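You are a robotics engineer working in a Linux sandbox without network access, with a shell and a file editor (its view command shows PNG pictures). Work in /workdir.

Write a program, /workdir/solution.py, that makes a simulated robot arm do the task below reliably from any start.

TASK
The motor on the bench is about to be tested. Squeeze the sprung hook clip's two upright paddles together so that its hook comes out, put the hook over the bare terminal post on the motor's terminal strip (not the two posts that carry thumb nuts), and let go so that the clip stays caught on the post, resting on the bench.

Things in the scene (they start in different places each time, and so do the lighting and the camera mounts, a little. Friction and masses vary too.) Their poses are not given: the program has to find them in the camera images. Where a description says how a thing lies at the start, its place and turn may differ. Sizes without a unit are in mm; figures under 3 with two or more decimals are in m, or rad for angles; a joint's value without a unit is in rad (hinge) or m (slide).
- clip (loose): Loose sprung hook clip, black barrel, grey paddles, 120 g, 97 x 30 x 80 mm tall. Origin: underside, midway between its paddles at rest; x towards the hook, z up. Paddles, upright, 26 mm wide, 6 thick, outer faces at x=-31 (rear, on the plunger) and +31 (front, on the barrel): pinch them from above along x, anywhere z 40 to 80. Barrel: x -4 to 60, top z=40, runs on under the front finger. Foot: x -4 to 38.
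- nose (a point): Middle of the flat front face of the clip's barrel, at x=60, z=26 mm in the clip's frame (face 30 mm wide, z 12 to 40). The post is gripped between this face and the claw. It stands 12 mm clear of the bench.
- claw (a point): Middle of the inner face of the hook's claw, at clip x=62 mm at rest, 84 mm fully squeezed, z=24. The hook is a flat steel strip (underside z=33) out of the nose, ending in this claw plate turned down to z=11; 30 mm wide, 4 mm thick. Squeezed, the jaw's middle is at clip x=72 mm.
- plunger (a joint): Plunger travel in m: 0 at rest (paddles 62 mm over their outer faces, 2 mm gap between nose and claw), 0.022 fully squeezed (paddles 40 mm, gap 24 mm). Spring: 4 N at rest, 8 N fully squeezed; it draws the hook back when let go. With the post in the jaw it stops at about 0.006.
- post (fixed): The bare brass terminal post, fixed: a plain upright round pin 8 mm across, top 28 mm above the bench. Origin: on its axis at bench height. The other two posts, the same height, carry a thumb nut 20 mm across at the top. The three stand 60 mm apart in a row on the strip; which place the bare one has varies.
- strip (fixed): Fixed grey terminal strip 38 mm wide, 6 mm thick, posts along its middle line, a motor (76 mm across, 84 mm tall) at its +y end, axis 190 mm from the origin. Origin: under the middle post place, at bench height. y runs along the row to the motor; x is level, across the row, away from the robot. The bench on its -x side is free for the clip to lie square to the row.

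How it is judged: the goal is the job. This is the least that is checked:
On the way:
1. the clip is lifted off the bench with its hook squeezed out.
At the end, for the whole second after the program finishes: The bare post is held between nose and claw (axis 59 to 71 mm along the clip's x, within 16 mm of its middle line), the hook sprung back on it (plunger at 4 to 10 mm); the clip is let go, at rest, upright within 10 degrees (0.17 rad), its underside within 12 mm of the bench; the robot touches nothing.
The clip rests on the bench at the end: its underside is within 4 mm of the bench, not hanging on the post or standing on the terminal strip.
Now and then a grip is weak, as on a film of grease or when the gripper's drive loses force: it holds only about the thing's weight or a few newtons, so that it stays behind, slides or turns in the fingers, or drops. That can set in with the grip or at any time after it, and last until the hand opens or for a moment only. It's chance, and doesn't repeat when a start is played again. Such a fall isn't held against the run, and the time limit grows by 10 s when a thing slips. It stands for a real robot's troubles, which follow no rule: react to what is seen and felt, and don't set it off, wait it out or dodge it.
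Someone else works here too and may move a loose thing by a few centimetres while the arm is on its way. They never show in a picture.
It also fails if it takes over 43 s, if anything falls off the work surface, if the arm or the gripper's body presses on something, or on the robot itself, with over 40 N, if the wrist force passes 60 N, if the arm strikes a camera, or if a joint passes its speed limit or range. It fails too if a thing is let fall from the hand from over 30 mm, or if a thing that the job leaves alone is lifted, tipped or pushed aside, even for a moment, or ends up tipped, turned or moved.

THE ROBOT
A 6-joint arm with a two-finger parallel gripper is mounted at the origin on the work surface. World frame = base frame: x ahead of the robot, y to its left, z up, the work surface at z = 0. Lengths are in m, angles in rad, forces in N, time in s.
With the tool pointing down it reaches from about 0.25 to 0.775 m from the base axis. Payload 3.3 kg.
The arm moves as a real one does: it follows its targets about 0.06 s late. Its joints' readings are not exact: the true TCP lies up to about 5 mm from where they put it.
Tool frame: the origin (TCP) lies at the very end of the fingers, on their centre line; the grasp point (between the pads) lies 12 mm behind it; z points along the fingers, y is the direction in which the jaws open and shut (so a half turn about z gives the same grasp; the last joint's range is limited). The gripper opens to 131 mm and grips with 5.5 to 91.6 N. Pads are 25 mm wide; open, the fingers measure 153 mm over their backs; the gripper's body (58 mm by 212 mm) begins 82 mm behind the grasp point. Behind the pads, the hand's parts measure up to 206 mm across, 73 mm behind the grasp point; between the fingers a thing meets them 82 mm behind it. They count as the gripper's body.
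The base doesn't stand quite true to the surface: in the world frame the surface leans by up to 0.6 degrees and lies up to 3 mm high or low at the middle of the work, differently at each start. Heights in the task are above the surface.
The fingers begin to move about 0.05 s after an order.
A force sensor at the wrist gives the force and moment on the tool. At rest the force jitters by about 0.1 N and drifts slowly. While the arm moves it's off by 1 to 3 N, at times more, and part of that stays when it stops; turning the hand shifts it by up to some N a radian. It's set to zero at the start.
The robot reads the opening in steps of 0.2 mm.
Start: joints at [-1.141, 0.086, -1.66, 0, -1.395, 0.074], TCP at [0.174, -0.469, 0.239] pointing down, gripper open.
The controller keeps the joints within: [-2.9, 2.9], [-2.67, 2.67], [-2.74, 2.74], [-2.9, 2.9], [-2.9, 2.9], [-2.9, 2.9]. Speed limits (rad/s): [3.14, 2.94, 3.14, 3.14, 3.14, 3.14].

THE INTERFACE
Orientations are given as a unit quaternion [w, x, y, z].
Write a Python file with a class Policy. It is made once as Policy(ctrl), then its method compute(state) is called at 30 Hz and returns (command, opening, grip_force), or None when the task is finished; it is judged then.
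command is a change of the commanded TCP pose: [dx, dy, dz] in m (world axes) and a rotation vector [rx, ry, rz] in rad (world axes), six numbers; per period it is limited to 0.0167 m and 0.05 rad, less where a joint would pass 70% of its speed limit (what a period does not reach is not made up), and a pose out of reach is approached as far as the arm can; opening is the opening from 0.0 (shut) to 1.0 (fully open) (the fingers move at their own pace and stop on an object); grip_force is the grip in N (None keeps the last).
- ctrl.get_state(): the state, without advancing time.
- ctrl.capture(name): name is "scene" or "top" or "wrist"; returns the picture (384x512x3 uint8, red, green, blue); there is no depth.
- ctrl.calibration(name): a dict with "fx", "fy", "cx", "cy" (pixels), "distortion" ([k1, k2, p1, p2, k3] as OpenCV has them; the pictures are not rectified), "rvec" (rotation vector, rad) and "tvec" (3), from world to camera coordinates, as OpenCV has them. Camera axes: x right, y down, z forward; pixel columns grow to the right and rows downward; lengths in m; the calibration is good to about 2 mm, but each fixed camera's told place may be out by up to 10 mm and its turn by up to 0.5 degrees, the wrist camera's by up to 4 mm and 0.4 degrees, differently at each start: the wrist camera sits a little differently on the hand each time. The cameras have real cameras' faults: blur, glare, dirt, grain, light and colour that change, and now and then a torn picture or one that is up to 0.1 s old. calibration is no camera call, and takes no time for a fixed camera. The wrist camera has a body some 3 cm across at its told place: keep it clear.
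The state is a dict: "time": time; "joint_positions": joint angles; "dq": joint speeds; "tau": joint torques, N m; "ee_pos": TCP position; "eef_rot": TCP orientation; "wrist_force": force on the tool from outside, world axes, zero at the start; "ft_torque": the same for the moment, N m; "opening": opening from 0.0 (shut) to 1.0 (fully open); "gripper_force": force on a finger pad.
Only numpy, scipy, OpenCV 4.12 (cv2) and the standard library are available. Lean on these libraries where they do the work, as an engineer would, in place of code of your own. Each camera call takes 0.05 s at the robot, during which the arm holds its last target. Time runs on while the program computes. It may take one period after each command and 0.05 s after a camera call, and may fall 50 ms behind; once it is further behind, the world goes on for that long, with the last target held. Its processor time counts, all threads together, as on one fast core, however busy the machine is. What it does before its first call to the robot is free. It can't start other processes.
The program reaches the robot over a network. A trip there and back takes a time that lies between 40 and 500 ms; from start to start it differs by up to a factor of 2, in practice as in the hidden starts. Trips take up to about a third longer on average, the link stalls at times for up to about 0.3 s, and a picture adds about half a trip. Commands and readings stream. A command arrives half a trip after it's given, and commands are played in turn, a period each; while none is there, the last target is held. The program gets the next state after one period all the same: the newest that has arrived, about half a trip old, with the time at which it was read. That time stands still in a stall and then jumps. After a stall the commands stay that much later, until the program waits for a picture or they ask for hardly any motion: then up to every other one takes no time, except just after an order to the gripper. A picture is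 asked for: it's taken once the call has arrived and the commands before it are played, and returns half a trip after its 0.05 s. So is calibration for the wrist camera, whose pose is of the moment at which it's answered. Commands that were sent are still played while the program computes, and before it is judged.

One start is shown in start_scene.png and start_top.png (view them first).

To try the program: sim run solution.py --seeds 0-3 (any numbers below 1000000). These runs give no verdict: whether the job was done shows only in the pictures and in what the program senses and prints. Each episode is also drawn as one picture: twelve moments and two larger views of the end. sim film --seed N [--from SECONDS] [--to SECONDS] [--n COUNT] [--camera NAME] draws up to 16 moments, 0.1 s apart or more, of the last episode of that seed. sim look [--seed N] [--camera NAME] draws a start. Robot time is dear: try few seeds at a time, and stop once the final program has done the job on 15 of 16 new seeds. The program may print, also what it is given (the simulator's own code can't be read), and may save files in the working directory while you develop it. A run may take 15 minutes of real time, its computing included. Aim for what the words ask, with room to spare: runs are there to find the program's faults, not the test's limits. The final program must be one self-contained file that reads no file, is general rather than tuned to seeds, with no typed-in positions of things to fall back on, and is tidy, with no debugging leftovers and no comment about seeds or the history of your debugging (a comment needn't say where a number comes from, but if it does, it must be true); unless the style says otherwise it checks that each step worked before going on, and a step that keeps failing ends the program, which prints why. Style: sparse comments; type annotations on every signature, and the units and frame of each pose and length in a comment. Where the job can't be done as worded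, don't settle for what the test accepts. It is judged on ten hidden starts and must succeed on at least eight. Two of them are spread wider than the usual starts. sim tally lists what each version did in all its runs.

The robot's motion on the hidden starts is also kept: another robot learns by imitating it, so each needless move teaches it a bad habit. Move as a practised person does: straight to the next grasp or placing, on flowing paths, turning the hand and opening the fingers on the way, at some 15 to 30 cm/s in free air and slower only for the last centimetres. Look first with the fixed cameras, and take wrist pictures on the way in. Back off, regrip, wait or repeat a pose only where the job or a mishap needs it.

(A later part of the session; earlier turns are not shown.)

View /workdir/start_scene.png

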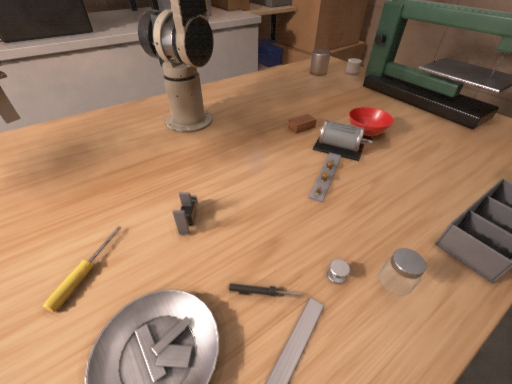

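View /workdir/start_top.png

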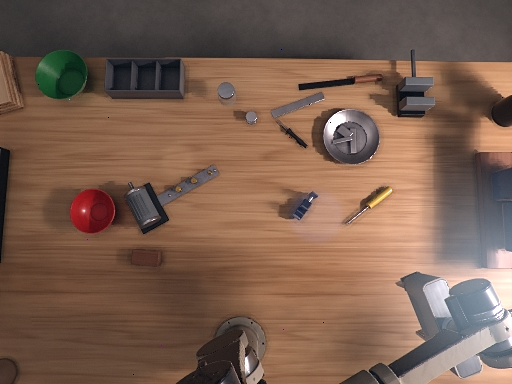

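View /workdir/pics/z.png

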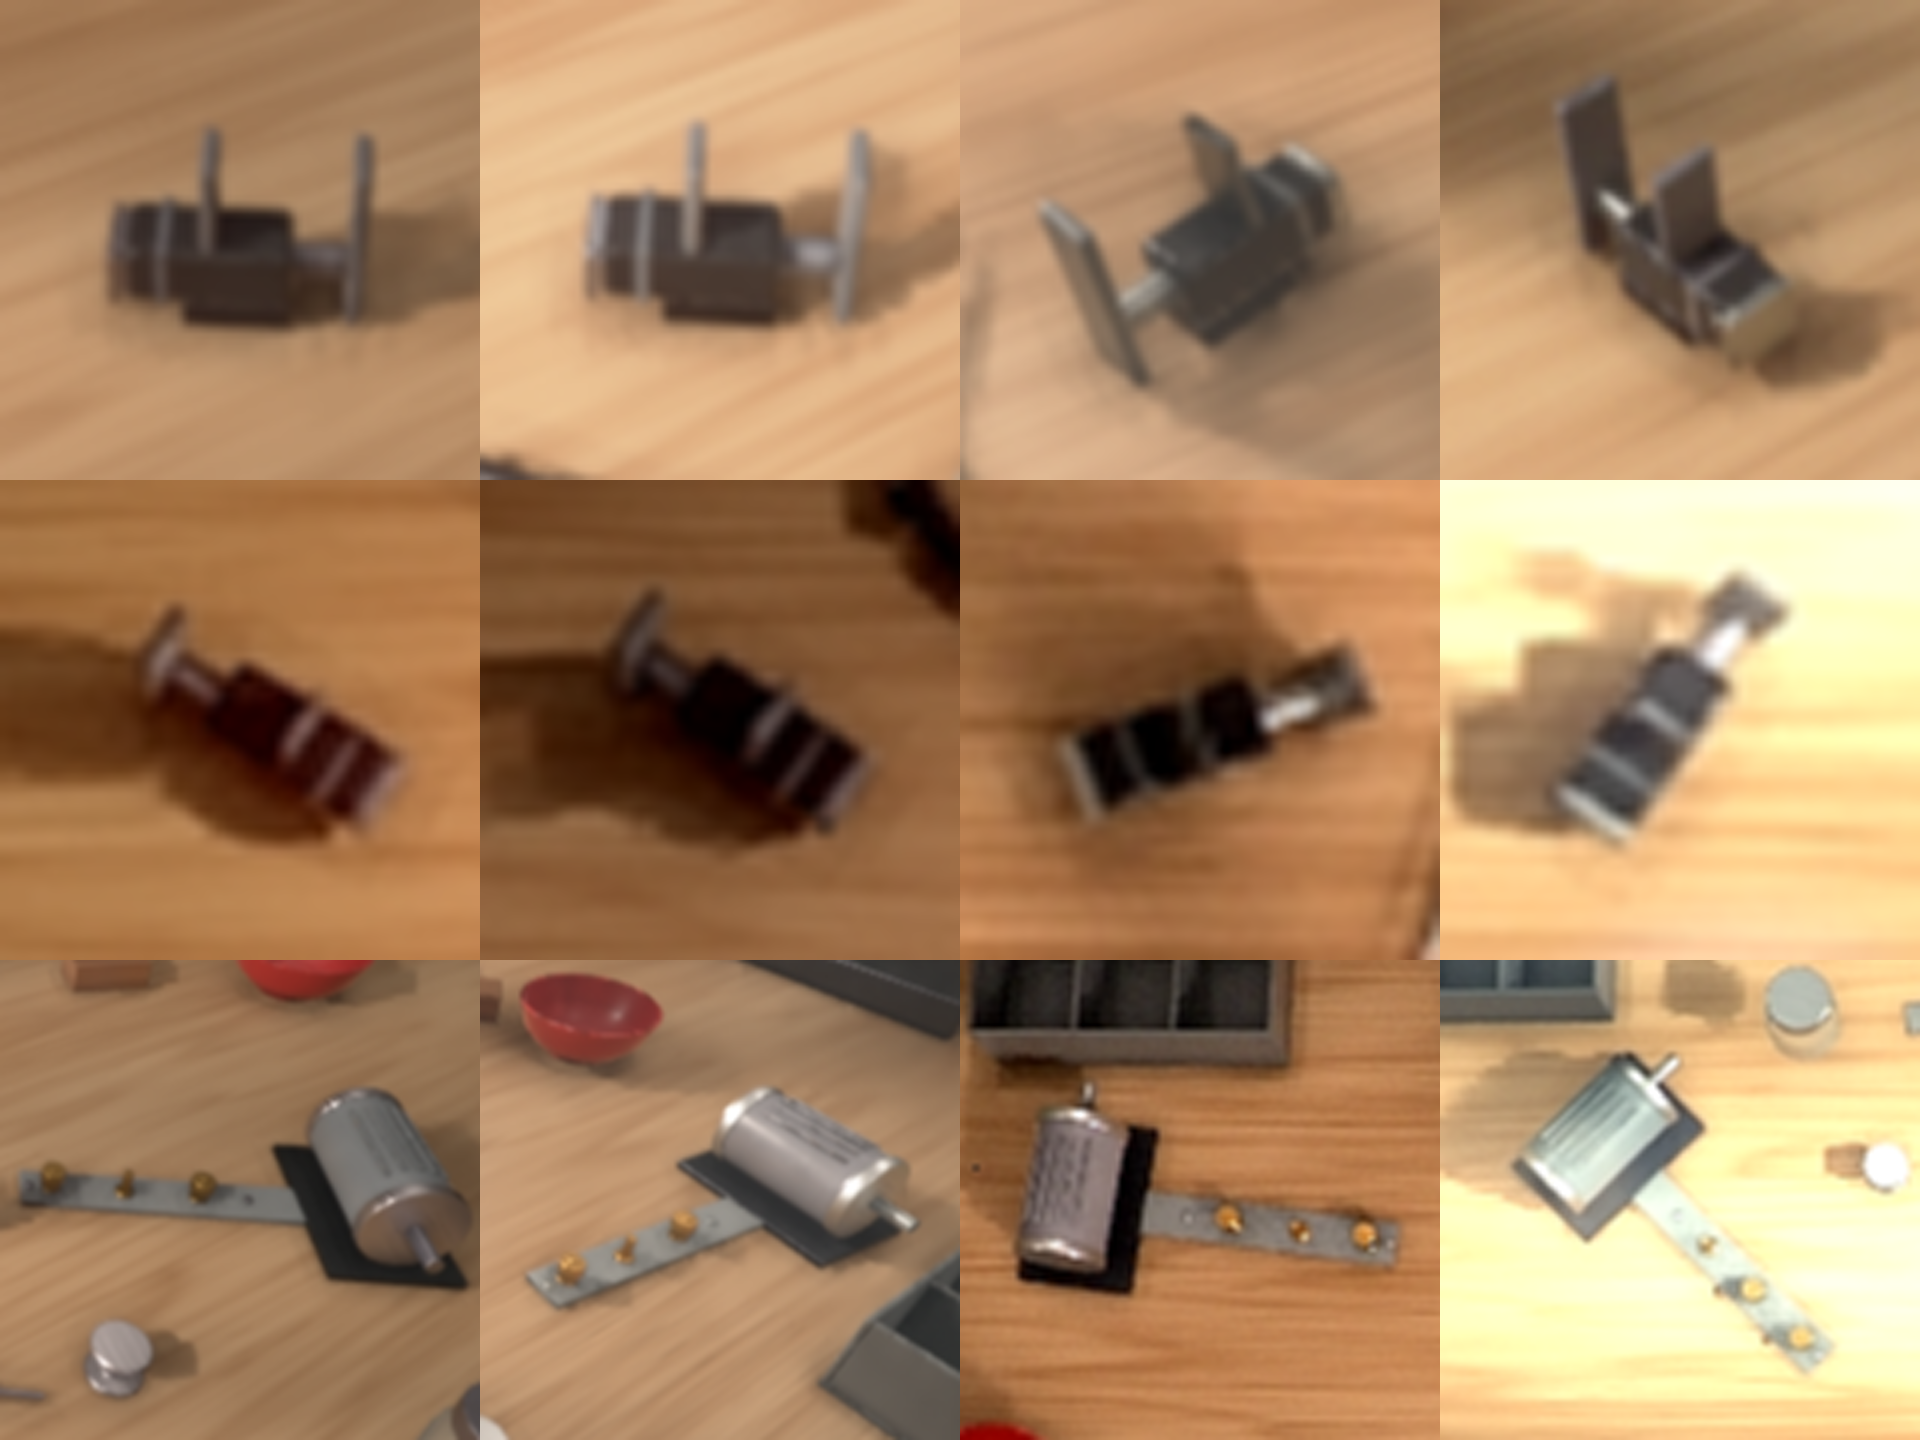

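```bash
cd /workdir; cat > dev/feat.py <<'E'
import pickle, numpy as np, cv2
from scipy.spatial.transform import Rotation as R
L=lambda i:pickle.load(open(f'data/start_{i}.pkl','rb'))
def feats(im):
    s=cv2.resize(im,None,fx=.25,fy=.25,interpolation=cv2.INTER_AREA)
    bg=cv2.resize(cv2.medianBlur(s,25),im.shape[1::-1]).astype(np.float32)+4
    f=cv2.GaussianBlur(im.astype(np.float32),(0,0),0.7)+4
    r=f/bg
    dark=np.clip(1-r[...,:2].mean(2),0,1)
    sat=lambda a:(a[...,0]-a[...,2])/(a[...,0]+a[...,2]+0.3*bg[...,0])
    grey=np.clip((sat(bg)-sat(f))/np.maximum(sat(bg),0.08),0,1)
    return dark,grey
rows=[]
for i in (3,4,5,9,11,16):
    d=L(i);row=[]
    for n,sl in(('top',np.s_[60:260,90:400]),('scene',np.s_[120:320,140:480])):
        a,b=feats(d[n])
        row+=[d[n][sl][:,:,::-1]]+[cv2.cvtColor((x[sl]*255).astype(np.uint8),cv2.COLOR_GRAY2BGR) for x in (a,b)]
    rows.append(np.hstack(row))
cv2.imwrite('pics/z.png',np.vstack(rows))
E
python3 dev/feat.py
cat > dev/bp.py <<'E'
import pickle, numpy as np, cv2
from scipy.spatial.transform import Rotation as R
L=lambda i:pickle.load(open(f'data/start_{i}.pkl','rb'))
k=2048/1988
def bp(i,n,cx,cy,w,px,py,z):
    c=L(i)[n+'_cal'];x=int(cx*k)%512+(px%480-239.5)*2*w/480;y=int(cy*k)%384+(py%480-239.5)*2*w/480
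    K=np.array([[c['fx'],0,c['cx']],[0,c['fy'],c['cy']],[0,0,1]])
    u=cv2.undistortPoints(np.array([[[x,y]]]),K,c['distortion'])[0,0]
    Rm=R.from_rotvec(c['rvec']).as_matrix();o=-Rm.T@c['tvec'];d=Rm.T@np.r_[u,1]
    return (o+d*(z-o[2])/d[2])[:2]
a=bp(12,'top',160,1240,60,1228,1218,.028);b=bp(12,'top',160,1240,60,1365,1235,.028)
o=(a+b)/2;y=(a-b)/np.linalg.norm(a-b);x=np.array([y[1],-y[0]]);print(o,np.linalg.norm(a-b),np.arctan2(x[1],x[0]))
for nm,p in dict(end1=(1402,1225,.006),end2=(1395,1266,.006),pl1=(1159,1128,.008),pl2=(1133,1293,.008),pl3=(1018,1278,.008),screw=(1187,1218,.006),m1=(1087,1107,.046),m2=(1062,1268,.046),shaft=(1090,1082,.046)).items():
    q=bp(12,'top',160,1240,60,*p)-o;print(nm,q@x,q@y)
h=bp(12,'top',319,1311,25,1080,778,.037);r=bp(12,'top',319,1311,25,1360,680,.08);print(h,r,np.arctan2(*(h-r)[::-1]),r+(h-r)*28/92)
E
python3 dev/bp.py
```

View /workdir/pics/z.png

```text
[0.68622984 0.19930475] 0.1195175966024775 -0.11902072244008097
end1 0.018501599120234576 -0.08636766433344746
end2 -0.018589691853920124 -0.0856045848286217
pl1 0.07814016648208708 0.1395638540310668
pl2 -0.07166284097444788 0.13771112726294577
pl3 -0.07115695149233894 0.24064698888582117
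screw 0.0010111053536922827 0.10217254723760416
m1 0.07703608476881578 0.19080817913148218
m2 -0.06500360264485623 0.1878962396658628
shaft 0.09936828173244547 0.19206401616963145
[ 0.44110781 -0.23457492] [ 0.47213447 -0.32183618] 1.9124162553740547 [ 0.46269157 -0.2952784 ]
```

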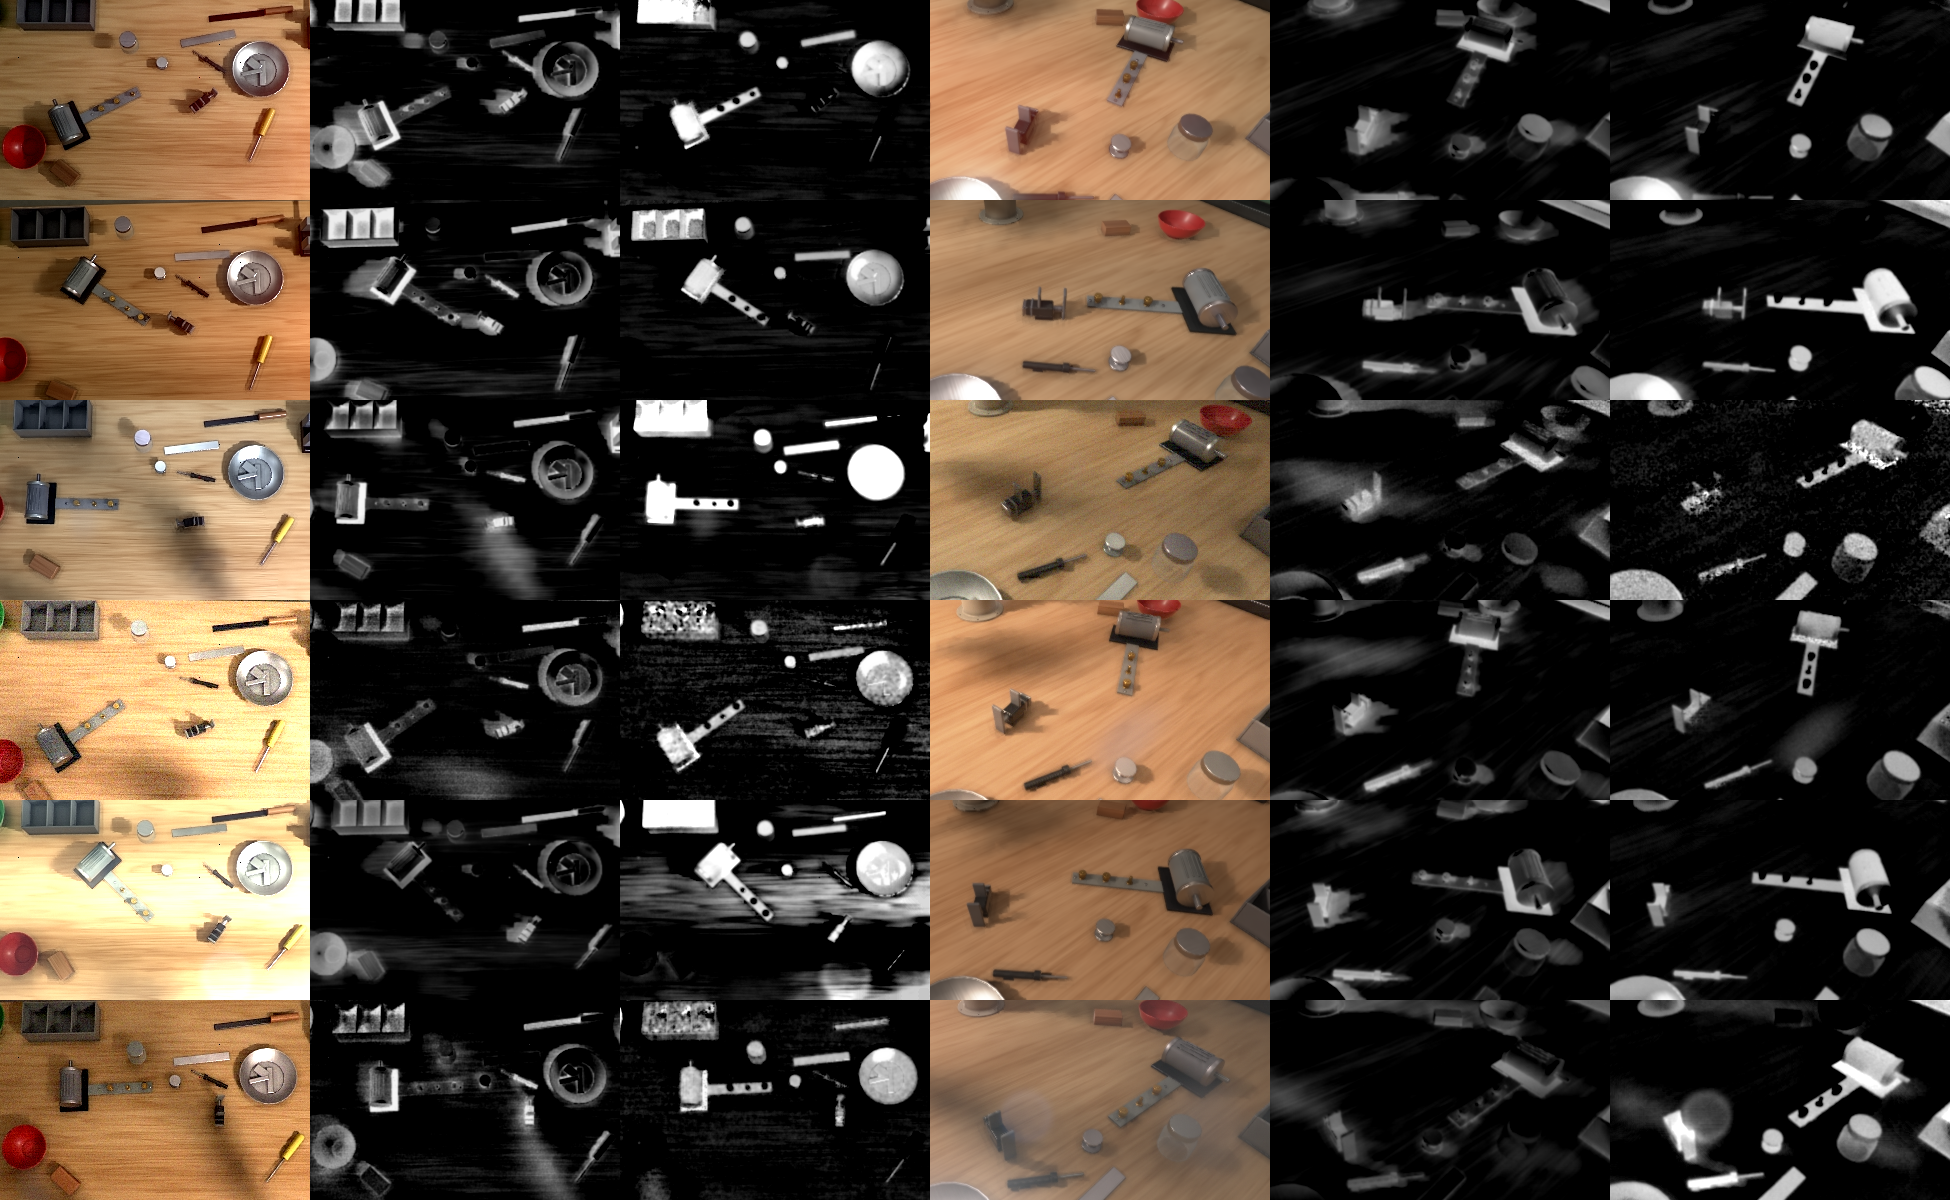

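```bash
cd /workdir; cat > dev/probe.py <<'E'
import numpy as np, pickle
from scipy.spatial.transform import Rotation as R
class Policy:
    def __init__(s, ctrl):
        s.c=ctrl; s.g=s.run(); s.log=[]; s.pics=[]; s.op=1.; s.f=30.
    def compute(s, st):
        s.st=st
        r=next(s.g,None)
        s.log.append((st,s.p.copy(),s.op))
        if r is None: pickle.dump((s.log,s.pics),open('data/probe.pkl','wb'))
        return r
    def go(s,p,T,lin=False):
        a=s.p.copy();p=np.array(p,float);n=int(T*30)
        for i in range(1,n+1):
            u=i/n;u=u if lin else u**3*(10-15*u+6*u*u)
            q=a+(p-a)*u;d=q-s.p;s.p=q
            yield np.r_[d[:3],0,0,d[3]],s.op,s.f
            if lin and s.st['wrist_force'][2]-s.f0>4: return
    def pic(s,n='wrist'):
        im=s.c.capture(n);st=s.c.get_state();s.pics.append((im,s.c.calibration(n),st,s.c.get_state()))
    def run(s):
        m=R.from_quat(s.st['eef_rot'],scalar_first=True).as_matrix()
        s.p=np.r_[s.st['ee_pos'],np.arctan2(m[1,0],m[0,0])]
        s.op=.75
        yield from s.go([.463,-.295,.16,.341],2.2); s.pic()
        yield from s.go([.463,-.295,.11,.341],.6); s.pic()
        yield from s.go([.463,-.295,.052,.341],.7); s.pic()
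        s.op=0.2
        yield from s.go(s.p,1.2); s.pic()
        yield from s.go([.463,-.295,.11,.341],.6)
        x,y=.686-.061*np.cos(-.119),.199-.061*np.sin(-.119)
        yield from s.go([x-.03,y,.10,-1.69],3.); s.pic()
        yield from s.go([x,y,.09,-1.69],.6); s.pic();s.pic('scene')
        yield from s.go([x,y,.064,-1.69],.6)
        s.f0=s.st['wrist_force'][2]
        yield from s.go([x,y,.040,-1.69],1.6,True)
        yield from s.go(s.p,.4); s.pic()
        s.op=.6
        yield from s.go(s.p,.8); s.pic()
        yield from s.go([x,y,.12,-1.69],.7); s.pic();s.pic('scene');s.pic('top')
E
sim run dev/probe.py --seeds 12; cat > dev/pv.py <<'E'
import pickle,numpy as np,cv2
log,pics=pickle.load(open('data/probe.pkl','rb'))
ims=[cv2.resize(p[0][:,:,::-1],None,fx=1.25,fy=1.25) for p in pics]
cv2.imwrite('pics/z.png',np.vstack([np.hstack(ims[r*3:r*3+3]) for r in range(4)]))
np.set_printoptions(precision=1,suppress=True,linewidth=200)
for i,(s,p,o) in enumerate(log):
    if i%6==0 or 105<i<135 or i>285 and i%2==0: print(i,'%.2f'%s['time'],p[:3]*1e3,(s['ee_pos']-p[:3])*1e3,s['wrist_force'],s['ft_torque']*100,o,'%.1f %.1f'%(s['opening']*131,s['gripper_force']))
E
python3 dev/pv.py
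```

View /workdir/pics/z.png

```text
seed 12: ran (17.43 s)
  peaks (forces smoothed over 0.04 s; joint_speed as a share of its limit): {'wrist_N': 20.78, 'joint_speed': 0.6}
seed 12 drawn, picture: /workdir/pics/film_23_12.png
1 run
0 0.00 [ 174.1 -468.4  238.1] [-0. -0.  0.] [0. 0. 0.] [-0.7 -1.  -0.7] 0.75 131.0 0.0
6 0.14 [ 177.  -466.7  237.3] [-2.9 -1.8  0.8] [-0.2  0.1 -0. ] [ 0.7  0.5 -0.6] 0.75 127.3 0.0
12 0.36 [ 190.2 -458.8  233.7] [-13.7  -8.8   4.3] [ 0.  -0.7  0.1] [-2.5  2.2 -0.9] 0.75 99.1 0.0
18 0.56 [ 216.7 -442.9  226.6] [-25.6 -16.2   7.5] [-1.  -0.6  0.1] [-2.1  2.4 -2. ] 0.75 98.2 0.0
24 0.75 [ 255.4 -419.6  216.1] [-39.8 -24.4  11.4] [-0.1 -0.4 -0.5] [-3.1  4.1 -0.1] 0.75 98.2 0.0
30 0.96 [ 302.2 -391.6  203.5] [-46.2 -28.1  14.1] [-0.6 -0.1  1.3] [-0.5 -0.1 -1.7] 0.75 98.2 0.0
36 1.16 [ 351.1 -362.2  190.2] [-47.8 -29.5  17.2] [-0.4  0.3 -0.1] [ 1.5 -0.4 -0.8] 0.75 98.2 0.0
42 1.36 [ 395.7 -335.4  178.2] [-45.5 -24.8  13.2] [ 0.4 -0.6 -0.3] [ 3.3  1.1 -1.2] 0.75 98.2 0.0
48 1.56 [ 430.7 -314.4  168.7] [-36.  -18.9  10.3] [-2.1  0.3  0.1] [ 2.2 -3.7 -0.3] 0.75 98.2 0.0
54 1.75 [ 452.7 -301.2  162.8] [-24.2 -11.9   7. ] [-1.2 -0.3 -0.4] [ 3.5 -5.3  1.7] 0.75 98.2 0.0
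60 1.95 [ 461.9 -295.7  160.3] [-10.9  -4.    3.3] [-0.1  1.2  0.5] [ 4.3 -4.   0.8] 0.75 98.2 0.0
66 2.16 [ 463.  -295.   159.9] [-1.5 -0.1  1.1] [ 0.7 -0.1 -0.4] [ 1.1 -3.7  1. ] 0.75 98.2 0.0
72 2.66 [ 463.  -295.   145.1] [ 0.1 -0.2 15.3] [-0.5  0.1  0.1] [0.9 0.7 1.7] 0.75 98.2 0.0
78 2.70 [ 463.  -295.   116.7] [ 0.5 -0.4 43.4] [-0.6  0.6 -0.1] [3.  2.9 0.3] 0.75 98.2 0.0
84 3.08 [ 463.  -295.   109.9] [ 2.5 -1.5 28.3] [-0.1 -0.5  1.5] [-2.  -3.6 -0.7] 0.75 98.2 0.0
90 3.72 [ 463.  -295.    97.8] [-0.9  0.4 10.5] [-0.5  0.2  0.2] [ 1.  -0.6  0.7] 0.75 98.2 0.0
96 3.92 [ 463.  -295.    68.5] [ 3.2 -1.9 32.4] [0.1 0.9 1.1] [-0.8 -3.2  1. ] 0.75 98.2 0.0
102 4.12 [ 463.  -295.    52.4] [ 0.4 -0.3 15.8] [-0.1  0.2 -0.5] [ 1.7 -0.3  0.6] 0.75 98.2 0.0
106 4.58 [ 463. -295.   52.] [-0.1 -0.1 -0.2] [ 0.3 -0.1 -0.1] [0.2 0.3 0.7] 0.2 98.2 0.0
107 4.62 [ 463. -295.   52.] [-0.1 -0.1 -0.2] [-0.   0.2 -0.1] [-0.3 -0.9 -0.5] 0.2 98.2 0.0
108 4.65 [ 463. -295.   52.] [-0.1 -0.1 -0.2] [ 0.1  0.1 -0.1] [-0.   0.5  0.2] 0.2 98.2 0.0
109 4.69 [ 463. -295.   52.] [-0.1 -0.1 -0.2] [-0.   0.   0.2] [ 0.2  0.3 -0.4] 0.2 98.2 0.0
110 4.72 [ 463. -295.   52.] [-0.1 -0.1 -0.2] [-0.2 -0.1 -0.1] [ 0.1 -0.5  0.2] 0.2 96.7 0.0
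111 4.75 [ 463. -295.   52.] [-0.1 -0.1 -0.2] [ 0.1 -0.  -0. ] [-0.2  0.1 -0.6] 0.2 93.1 0.0
112 4.78 [ 463. -295.   52.] [-0.1 -0.1 -0.2] [0.1 0.1 0.1] [0.4 1.2 0.1] 0.2 87.1 0.0
113 4.82 [ 463. -295.   52.] [-0.1 -0.1 -0.2] [-0.1 -0.  -0.1] [ 0.3  0.3 -0.1] 0.2 80.3 0.0
114 4.86 [ 463. -295.   52.] [-0.  -0.1 -0.1] [ 0.5 -0.3  1. ] [-0.9 -6.6 -1.9] 0.2 71.2 0.0
115 4.88 [ 463. -295.   52.] [-0.1 -0.1 -0.2] [ 0.3  0.4 -0.3] [ 1.3 -6.1 -0.1] 0.2 65.4 0.0
116 4.92 [ 463. -295.   52.] [-0.  -0.1 -0.1] [ 0.7 -0.1  0.8] [-3.4 -8.7 -0.2] 0.2 55.9 5.8
117 4.96 [ 463. -295.   52.] [-0.  -0.1 -0.1] [0.1 1.2 1.6] [13.   0.  -0.9] 0.2 48.1 7.3
118 4.99 [ 463. -295.   52.] [-0.  -0.1 -0.1] [-0.4  1.   2.8] [18.9  5.5 -1. ] 0.2 40.3 8.8
119 5.03 [ 463. -295.   52.] [-0.  -0.1 -0.1] [-1.4  1.6 12.2] [ 8.3  6.2 -0.2] 0.2 39.2 29.9
120 5.06 [ 463. -295.   52.] [ 0.  -0.1 -0. ] [-1.1  1.2 10.9] [5.  7.7 0.9] 0.2 39.0 29.9
121 5.07 [ 463. -295.   52.] [ 0.  -0.1 -0. ] [-0.8  0.6 10.9] [ 4.5  7.9 -0.5] 0.2 39.0 30.0
122 5.12 [ 463. -295.   52.] [ 0.  -0.1 -0. ] [-0.7  0.4 10.5] [ 2.8  8.6 -0.8] 0.2 39.0 30.0
123 5.15 [ 463. -295.   52.] [ 0.  -0.1 -0. ] [-0.8  0.5 10.5] [ 2.5  7.4 -0.3] 0.2 39.0 30.0
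124 5.19 [ 463. -295.   52.] [ 0.  -0.2 -0. ] [-0.8  0.5 10.4] [ 2.7  8.4 -0.3] 0.2 39.0 30.0
125 5.22 [ 463. -295.   52.] [-0.  -0.1 -0. ] [-0.6  0.5 10.5] [ 3.2  7.7 -0.9] 0.2 39.0 30.0
126 5.24 [ 463. -295.   52.] [ 0.  -0.2 -0. ] [-0.7  0.7 10.7] [2.2 8.3 0.8] 0.2 39.0 30.0
127 5.28 [ 463. -295.   52.] [ 0.  -0.2 -0. ] [-0.5  0.3 10.3] [ 2.4  8.  -0.6] 0.2 39.0 30.0
128 5.32 [ 463. -295.   52.] [ 0.  -0.2 -0. ] [-0.6  0.6 10.5] [ 2.7  8.1 -0.5] 0.2 39.0 30.0
129 5.36 [ 463. -295.   52.] [ 0.  -0.2 -0. ] [-0.6  0.7 10.7] [2.2 8.2 0.2] 0.2 39.0 30.0
130 5.38 [ 463. -295.   52.] [ 0.  -0.1 -0. ] [-0.5  0.6 10.9] [2.5 8.  0.2] 0.2 39.0 30.0
131 5.42 [ 463. -295.   52.] [ 0.  -0.2 -0. ] [-0.7  0.8 10.7] [ 2.4  8.3 -0.8] 0.2 39.0 30.0
132 5.46 [ 463. -295.   52.] [ 0.  -0.1 -0. ] [-0.6  0.7 10.6] [ 2.8  7.2 -0. ] 0.2 39.0 30.0
133 5.49 [ 463. -295.   52.] [ 0.  -0.2 -0. ] [-1.   0.4 10.8] [3.4 8.8 0.5] 0.2 39.0 30.0
134 5.53 [ 463. -295.   52.] [ 0.  -0.1 -0. ] [-0.4  0.6 10.4] [ 2.2  7.8 -0.3] 0.2 39.0 30.0
138 5.66 [ 463. -295.   52.] [ 0.  -0.2 -0. ] [-0.7  0.6 10.6] [ 3.3  7.4 -0.1] 0.2 39.0 30.0
144 6.17 [ 463.  -295.    56.4] [ 0.  -0.1 -4.5] [-0.5  0.7 10.7] [ 1.9  8.  -0. ] 0.2 39.0 30.0
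150 6.38 [ 463. -295.   87.] [ -0.6   0.2 -33.3] [ 0.6 -0.6 -3.3] [-4.5 -5.9 -1.1] 0.2 39.0 29.9
156 6.58 [ 463.  -295.   109.3] [ -1.6   0.7 -24.3] [-0.4 -1.  -1.2] [-1.  -1.8  0. ] 0.2 39.0 29.9
162 6.79 [ 463.1 -294.6  110. ] [ 0.6 -0.9  1.2] [0.2 0.4 0.6] [-1.8 -1.4  0.4] 0.2 39.0 29.9
168 6.99 [ 464.5 -289.2  109.9] [-1.  -6.1  1.6] [ 0.1  0.  -1. ] [-3.3  3.6 -0.4] 0.2 39.0 29.9
174 7.18 [ 468.6 -273.8  109.6] [ -3.1 -18.    1.7] [-0.2  0.2 -0.6] [ 4.9 -4.1  1.6] 0.2 39.0 29.9
180 7.38 [ 475.9 -246.   109. ] [ -9.6 -34.5   0. ] [ 0.2 -0.6 -0.3] [-4.1  0.6  0.8] 0.2 39.0 29.9
186 7.58 [ 486.6 -205.7  108.2] [-15.1 -50.6   0.6] [ 0.2 -1.   0.6] [-6.1  0.2  1.5] 0.2 39.0 29.9
192 7.79 [ 500.1 -154.8  107.2] [-18.5 -63.6   0.9] [ 0.7  0.8 -0.3] [-4.6 -0.7  1.2] 0.2 39.0 29.9
198 7.97 [515.5 -96.2 106. ] [-23.1 -80.6   1.4] [-0.7  0.4 -0.4] [-4.3 -0.6  2. ] 0.2 39.0 29.9
204 8.18 [532.  -33.9 104.8] [-23.6 -82.    1.8] [ 0.9 -0.5 -2.4] [-2.3 -3.1  2.6] 0.2 39.0 29.9
210 8.38 [548.2  27.5 103.6] [-26.3 -84.5   2.3] [-0.2 -1.4 -1.7] [0.4 1.2 2. ] 0.2 39.0 29.9
216 8.58 [563.1  84.  102.4] [-21.9 -76.3   2.3] [-0.2 -1.6 -2.1] [ 1.9 -4.5  2.3] 0.2 39.0 29.9
222 8.78 [575.7 131.7 101.5] [-18.9 -65.4   2.1] [-0.6  0.1 -0.8] [ 3.8 -1.4  1.4] 0.2 39.0 29.9
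228 8.97 [585.3 167.9 100.8] [-15.4 -52.6   1.7] [ 0.2  0.6 -1.5] [ 5.6 -1.1  1.8] 0.2 39.0 29.9
234 9.19 [591.5 191.5 100.3] [-10.1 -32.7   1.2] [-0.4 -0.1 -1.1] [ 4.8 -1.4  0.8] 0.2 39.0 29.9
240 9.39 [594.6 203.2 100.1] [ -5.9 -17.2   0.8] [-0.3  0.6 -1. ] [ 5.7 -2.2  0.2] 0.2 39.0 29.9
246 9.57 [595.4 206.2 100. ] [-3.1 -6.7  0.6] [ 0.3  0.6 -1.2] [ 4.7 -0.8  1.4] 0.2 39.0 29.9
252 10.15 [597.7 206.2  99.2] [-2.4 -0.3  1.3] [-0.5  0.1 -1.1] [ 0.8  0.  -0.2] 0.2 39.0 29.9
258 10.36 [613.5 206.2  94. ] [-15.6   0.8   6. ] [-1.1 -0.3 -0.6] [-3.7  7.7  0.2] 0.2 39.0 29.9
264 10.55 [625.1 206.2  90.1] [-11.8   2.3   4.4] [ 0.1  0.2 -0.4] [ 3.5 -2.4  0.3] 0.2 39.0 29.9
270 11.28 [625.4 206.2  88. ] [0.9 0.2 2.8] [-0.4 -0.1 -1. ] [ 2.  -1.8 -0.7] 0.2 39.0 29.9
276 11.49 [625.4 206.2  74.3] [-0.7 -0.4 15.2] [-1.3 -0.4 -0.7] [-1.3  5.9 -0.7] 0.2 39.0 29.9
282 11.68 [625.4 206.2  64.3] [ 0.4  0.  13.8] [-0.   0.6 -0.5] [ 1.6 -1.2  0.6] 0.2 39.0 29.9
286 11.82 [625.4 206.2  63. ] [-0.8 -0.4  3.2] [-0.7  0.1 -2.2] [-0.9  0.4  0.2] 0.2 39.0 29.9
288 11.89 [625.4 206.2  62. ] [-0.9 -0.5  1.8] [-0.3  0.3 -2. ] [ 0.3 -1.1 -0.3] 0.2 39.0 29.9
290 11.95 [625.4 206.2  61. ] [-0.7 -0.4  2.6] [-0.6  0.2 -1.2] [-0.7  0.4  0.4] 0.2 39.0 29.9
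292 12.03 [625.4 206.2  60. ] [-0.  -0.1  3.6] [-0.  -0.3 -0.6] [ 1.  -1.2  0.1] 0.2 39.0 29.9
294 12.08 [625.4 206.2  59. ] [0.4 0.  4.2] [-0.2 -0.1 -1.1] [ 0.8 -1.   0.5] 0.2 39.0 29.9
296 12.16 [625.4 206.2  58. ] [0.4 0.  4. ] [ 0.1 -0.  -0.8] [1.1 0.5 0.6] 0.2 39.0 29.9
298 12.22 [625.4 206.2  57. ] [ 0.2 -0.   3.9] [-0.3 -0.2 -1.4] [1.9 0.1 0.1] 0.2 39.0 29.9
300 12.29 [625.4 206.2  56. ] [ 0.  -0.1  3.4] [ 0.1  0.3 -1. ] [ 0.2  0.4 -0.8] 0.2 39.0 29.9
302 12.36 [625.4 206.2  55. ] [ 0.  -0.2  3.3] [ 0.1  0.3 -1.2] [ 2.9  0.4 -0.1] 0.2 39.0 29.9
304 12.42 [625.4 206.2  54. ] [ 0.1 -0.4  3.4] [-0.5  0.2 -1.3] [-0.4 -1.2  0.6] 0.2 39.0 29.9
306 12.49 [625.4 206.2  53. ] [ 0.1 -0.5  3.3] [ 0.   0.3 -0.6] [ 0.4 -0.7  0.6] 0.2 39.0 29.9
308 12.55 [625.4 206.2  52. ] [ 0.2 -0.5  3.4] [-0.4  0.4 -1.1] [ 0.7 -1.4  0.1] 0.2 39.0 29.9
310 12.62 [625.4 206.2  51. ] [ 0.2 -0.5  3.4] [-0.5  0.5 -1. ] [ 0.3 -0.6  0.3] 0.2 39.0 29.9
312 12.68 [625.4 206.2  50. ] [ 0.1 -0.5  3.4] [-0.3  0.5 -1.1] [-0.5 -1.   1.1] 0.2 39.0 29.9
314 12.75 [625.4 206.2  49. ] [ 0.1 -0.5  3.4] [-0.4  0.4 -0.9] [-0.5 -1.5  0.8] 0.2 39.0 29.9
316 12.82 [625.4 206.2  48. ] [ 0.2 -0.5  3.4] [-0.5  0.5 -0.8] [ 0.3 -0.3  0.2] 0.2 39.0 29.9
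318 12.88 [625.4 206.2  48. ] [ 0.2 -0.5  3.1] [-3.8 -0.3 15.2] [-18.   58.2  -0.8] 0.2 39.0 30.0
320 12.88 [625.4 206.2  48. ] [ 0.2 -0.5  3.1] [-3.8 -0.3 15.2] [-18.   58.2  -0.8] 0.2 39.0 30.0
322 13.03 [625.4 206.2  48. ] [ 1.  -0.4  3.1] [-4.8  0.  20.7] [-7.5 77.1  0.2] 0.2 39.0 30.0
324 13.08 [625.4 206.2  48. ] [ 1.  -0.3  3.1] [-4.9 -0.2 20.1] [-5.1 78.2  0.3] 0.2 39.0 30.0
326 13.14 [625.4 206.2  48. ] [ 1.  -0.3  3.1] [-5.   0.1 20.3] [-5.3 78.  -0. ] 0.2 39.0 30.0
328 13.20 [625.4 206.2  48. ] [ 1.  -0.3  3.1] [-5.  -0.1 20.4] [-4.8 78.5  0.4] 0.2 39.0 30.0
330 13.61 [625.4 206.2  48. ] [ 1.  -0.3  3.1] [-4.7  0.2 20.3] [-4.2 77.8  0.7] 0.6 39.0 30.0
332 13.67 [625.4 206.2  48. ] [ 1.  -0.3  3.1] [-5.  -0.1 20.3] [-5.4 77.6  0.6] 0.6 39.0 30.0
334 13.74 [625.4 206.2  48. ] [ 1.  -0.3  3. ] [-1.  -0.1  6.8] [-3.3 21.3 -0.1] 0.6 39.9 6.7
336 13.79 [625.4 206.2  48. ] [ 1.1 -0.3  2.4] [-2.3  0.2  6.9] [ 2.6 28.6 -0.3] 0.6 47.0 5.2
338 13.86 [625.4 206.2  48. ] [ 1.  -0.4  1.8] [-1.  -0.7  0.2] [-10.1   6.9   1.2] 0.6 60.7 0.0
340 13.94 [625.4 206.2  48. ] [ 0.5 -0.5  0.8] [-0.2  0.5  0. ] [-1.3 -0.2  1.1] 0.6 74.9 0.0
342 13.99 [625.4 206.2  48. ] [ 0.3 -0.6  0.4] [-0.2  0.1  0. ] [-0.2 -0.9  1.1] 0.6 77.4 0.0
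344 14.07 [625.4 206.2  48. ] [ 0.1 -0.7  0.2] [-0.2  0.3  0.3] [-0.3 -1.3  0.9] 0.6 78.5 0.0
346 14.13 [625.4 206.2  48. ] [ 0.1 -0.7  0.2] [-0.1 -0.   0. ] [-0.2 -1.2  0.4] 0.6 78.5 0.0
348 14.20 [625.4 206.2  48. ] [ 0.1 -0.7  0.2] [-0.2  0.3  0.1] [-0.3 -1.9  0.8] 0.6 78.5 0.0
350 14.28 [625.4 206.2  48. ] [ 0.2 -0.7  0.2] [-0.3  0.2  0.3] [ 0.  -1.9  1.1] 0.6 78.7 0.0
352 14.34 [625.4 206.2  48. ] [ 0.2 -0.7  0.2] [-0.2  0.5  0.4] [-0.4 -1.8  0.2] 0.6 78.7 0.0
354 14.70 [625.4 206.2  48.5] [ 0.2 -0.7 -0.3] [-0.3  0.3  0.2] [-0.1 -1.8  0. ] 0.6 78.7 0.0
356 14.78 [625.4 206.2  51.7] [ 0.1 -0.7 -3.5] [-0.5  0.2  0.2] [-0.5 -1.5  0.2] 0.6 78.7 0.0
358 14.84 [625.4 206.2  58.4] [  0.1  -0.7 -10.2] [-0.3  0.4  0.3] [-1.1 -2.4  0.6] 0.6 78.7 0.0
360 14.91 [625.4 206.2  68.5] [  0.2  -0.7 -20.3] [-0.1  0.3  0.2] [-0.6 -2.9  0.5] 0.6 78.7 0.0
362 14.97 [625.4 206.2  80.8] [ -0.5  -0.9 -32.3] [ 0.5 -0.1 -1.7] [  4.2 -11.2   0.6] 0.6 78.7 0.0
364 15.05 [625.4 206.2  93.5] [ -3.5  -2.  -39.9] [-1.6 -0.7 -3.2] [-1.4  3.7  0.7] 0.6 78.7 0.0
366 15.12 [625.4 206.2 104.9] [ -3.6  -2.  -39.8] [-1.5  0.7 -1.9] [-0.7  1.   0.1] 0.6 78.7 0.0
368 15.18 [625.4 206.2 113.4] [ -2.   -1.3 -33.3] [-1.5  1.1 -0.6] [ 2.2 -3.4 -1.1] 0.6 78.7 0.0
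370 15.24 [625.4 206.2 118.3] [ -0.9  -0.9 -25.3] [-0.   0.6  0.3] [ 1.2 -3.4  0. ] 0.6 78.7 0.0
372 15.31 [625.4 206.2 119.9] [ -0.1  -0.6 -14.4] [0.4 0.2 0.9] [-1.1  2.5  0.1] 0.6 78.7 0.0
374 15.38 [625.4 206.2 120. ] [ 0.4 -0.4 -6. ] [-0.1  0.2  1. ] [ 0.5 -3.6 -0.7] 0.6 78.7 0.0
```

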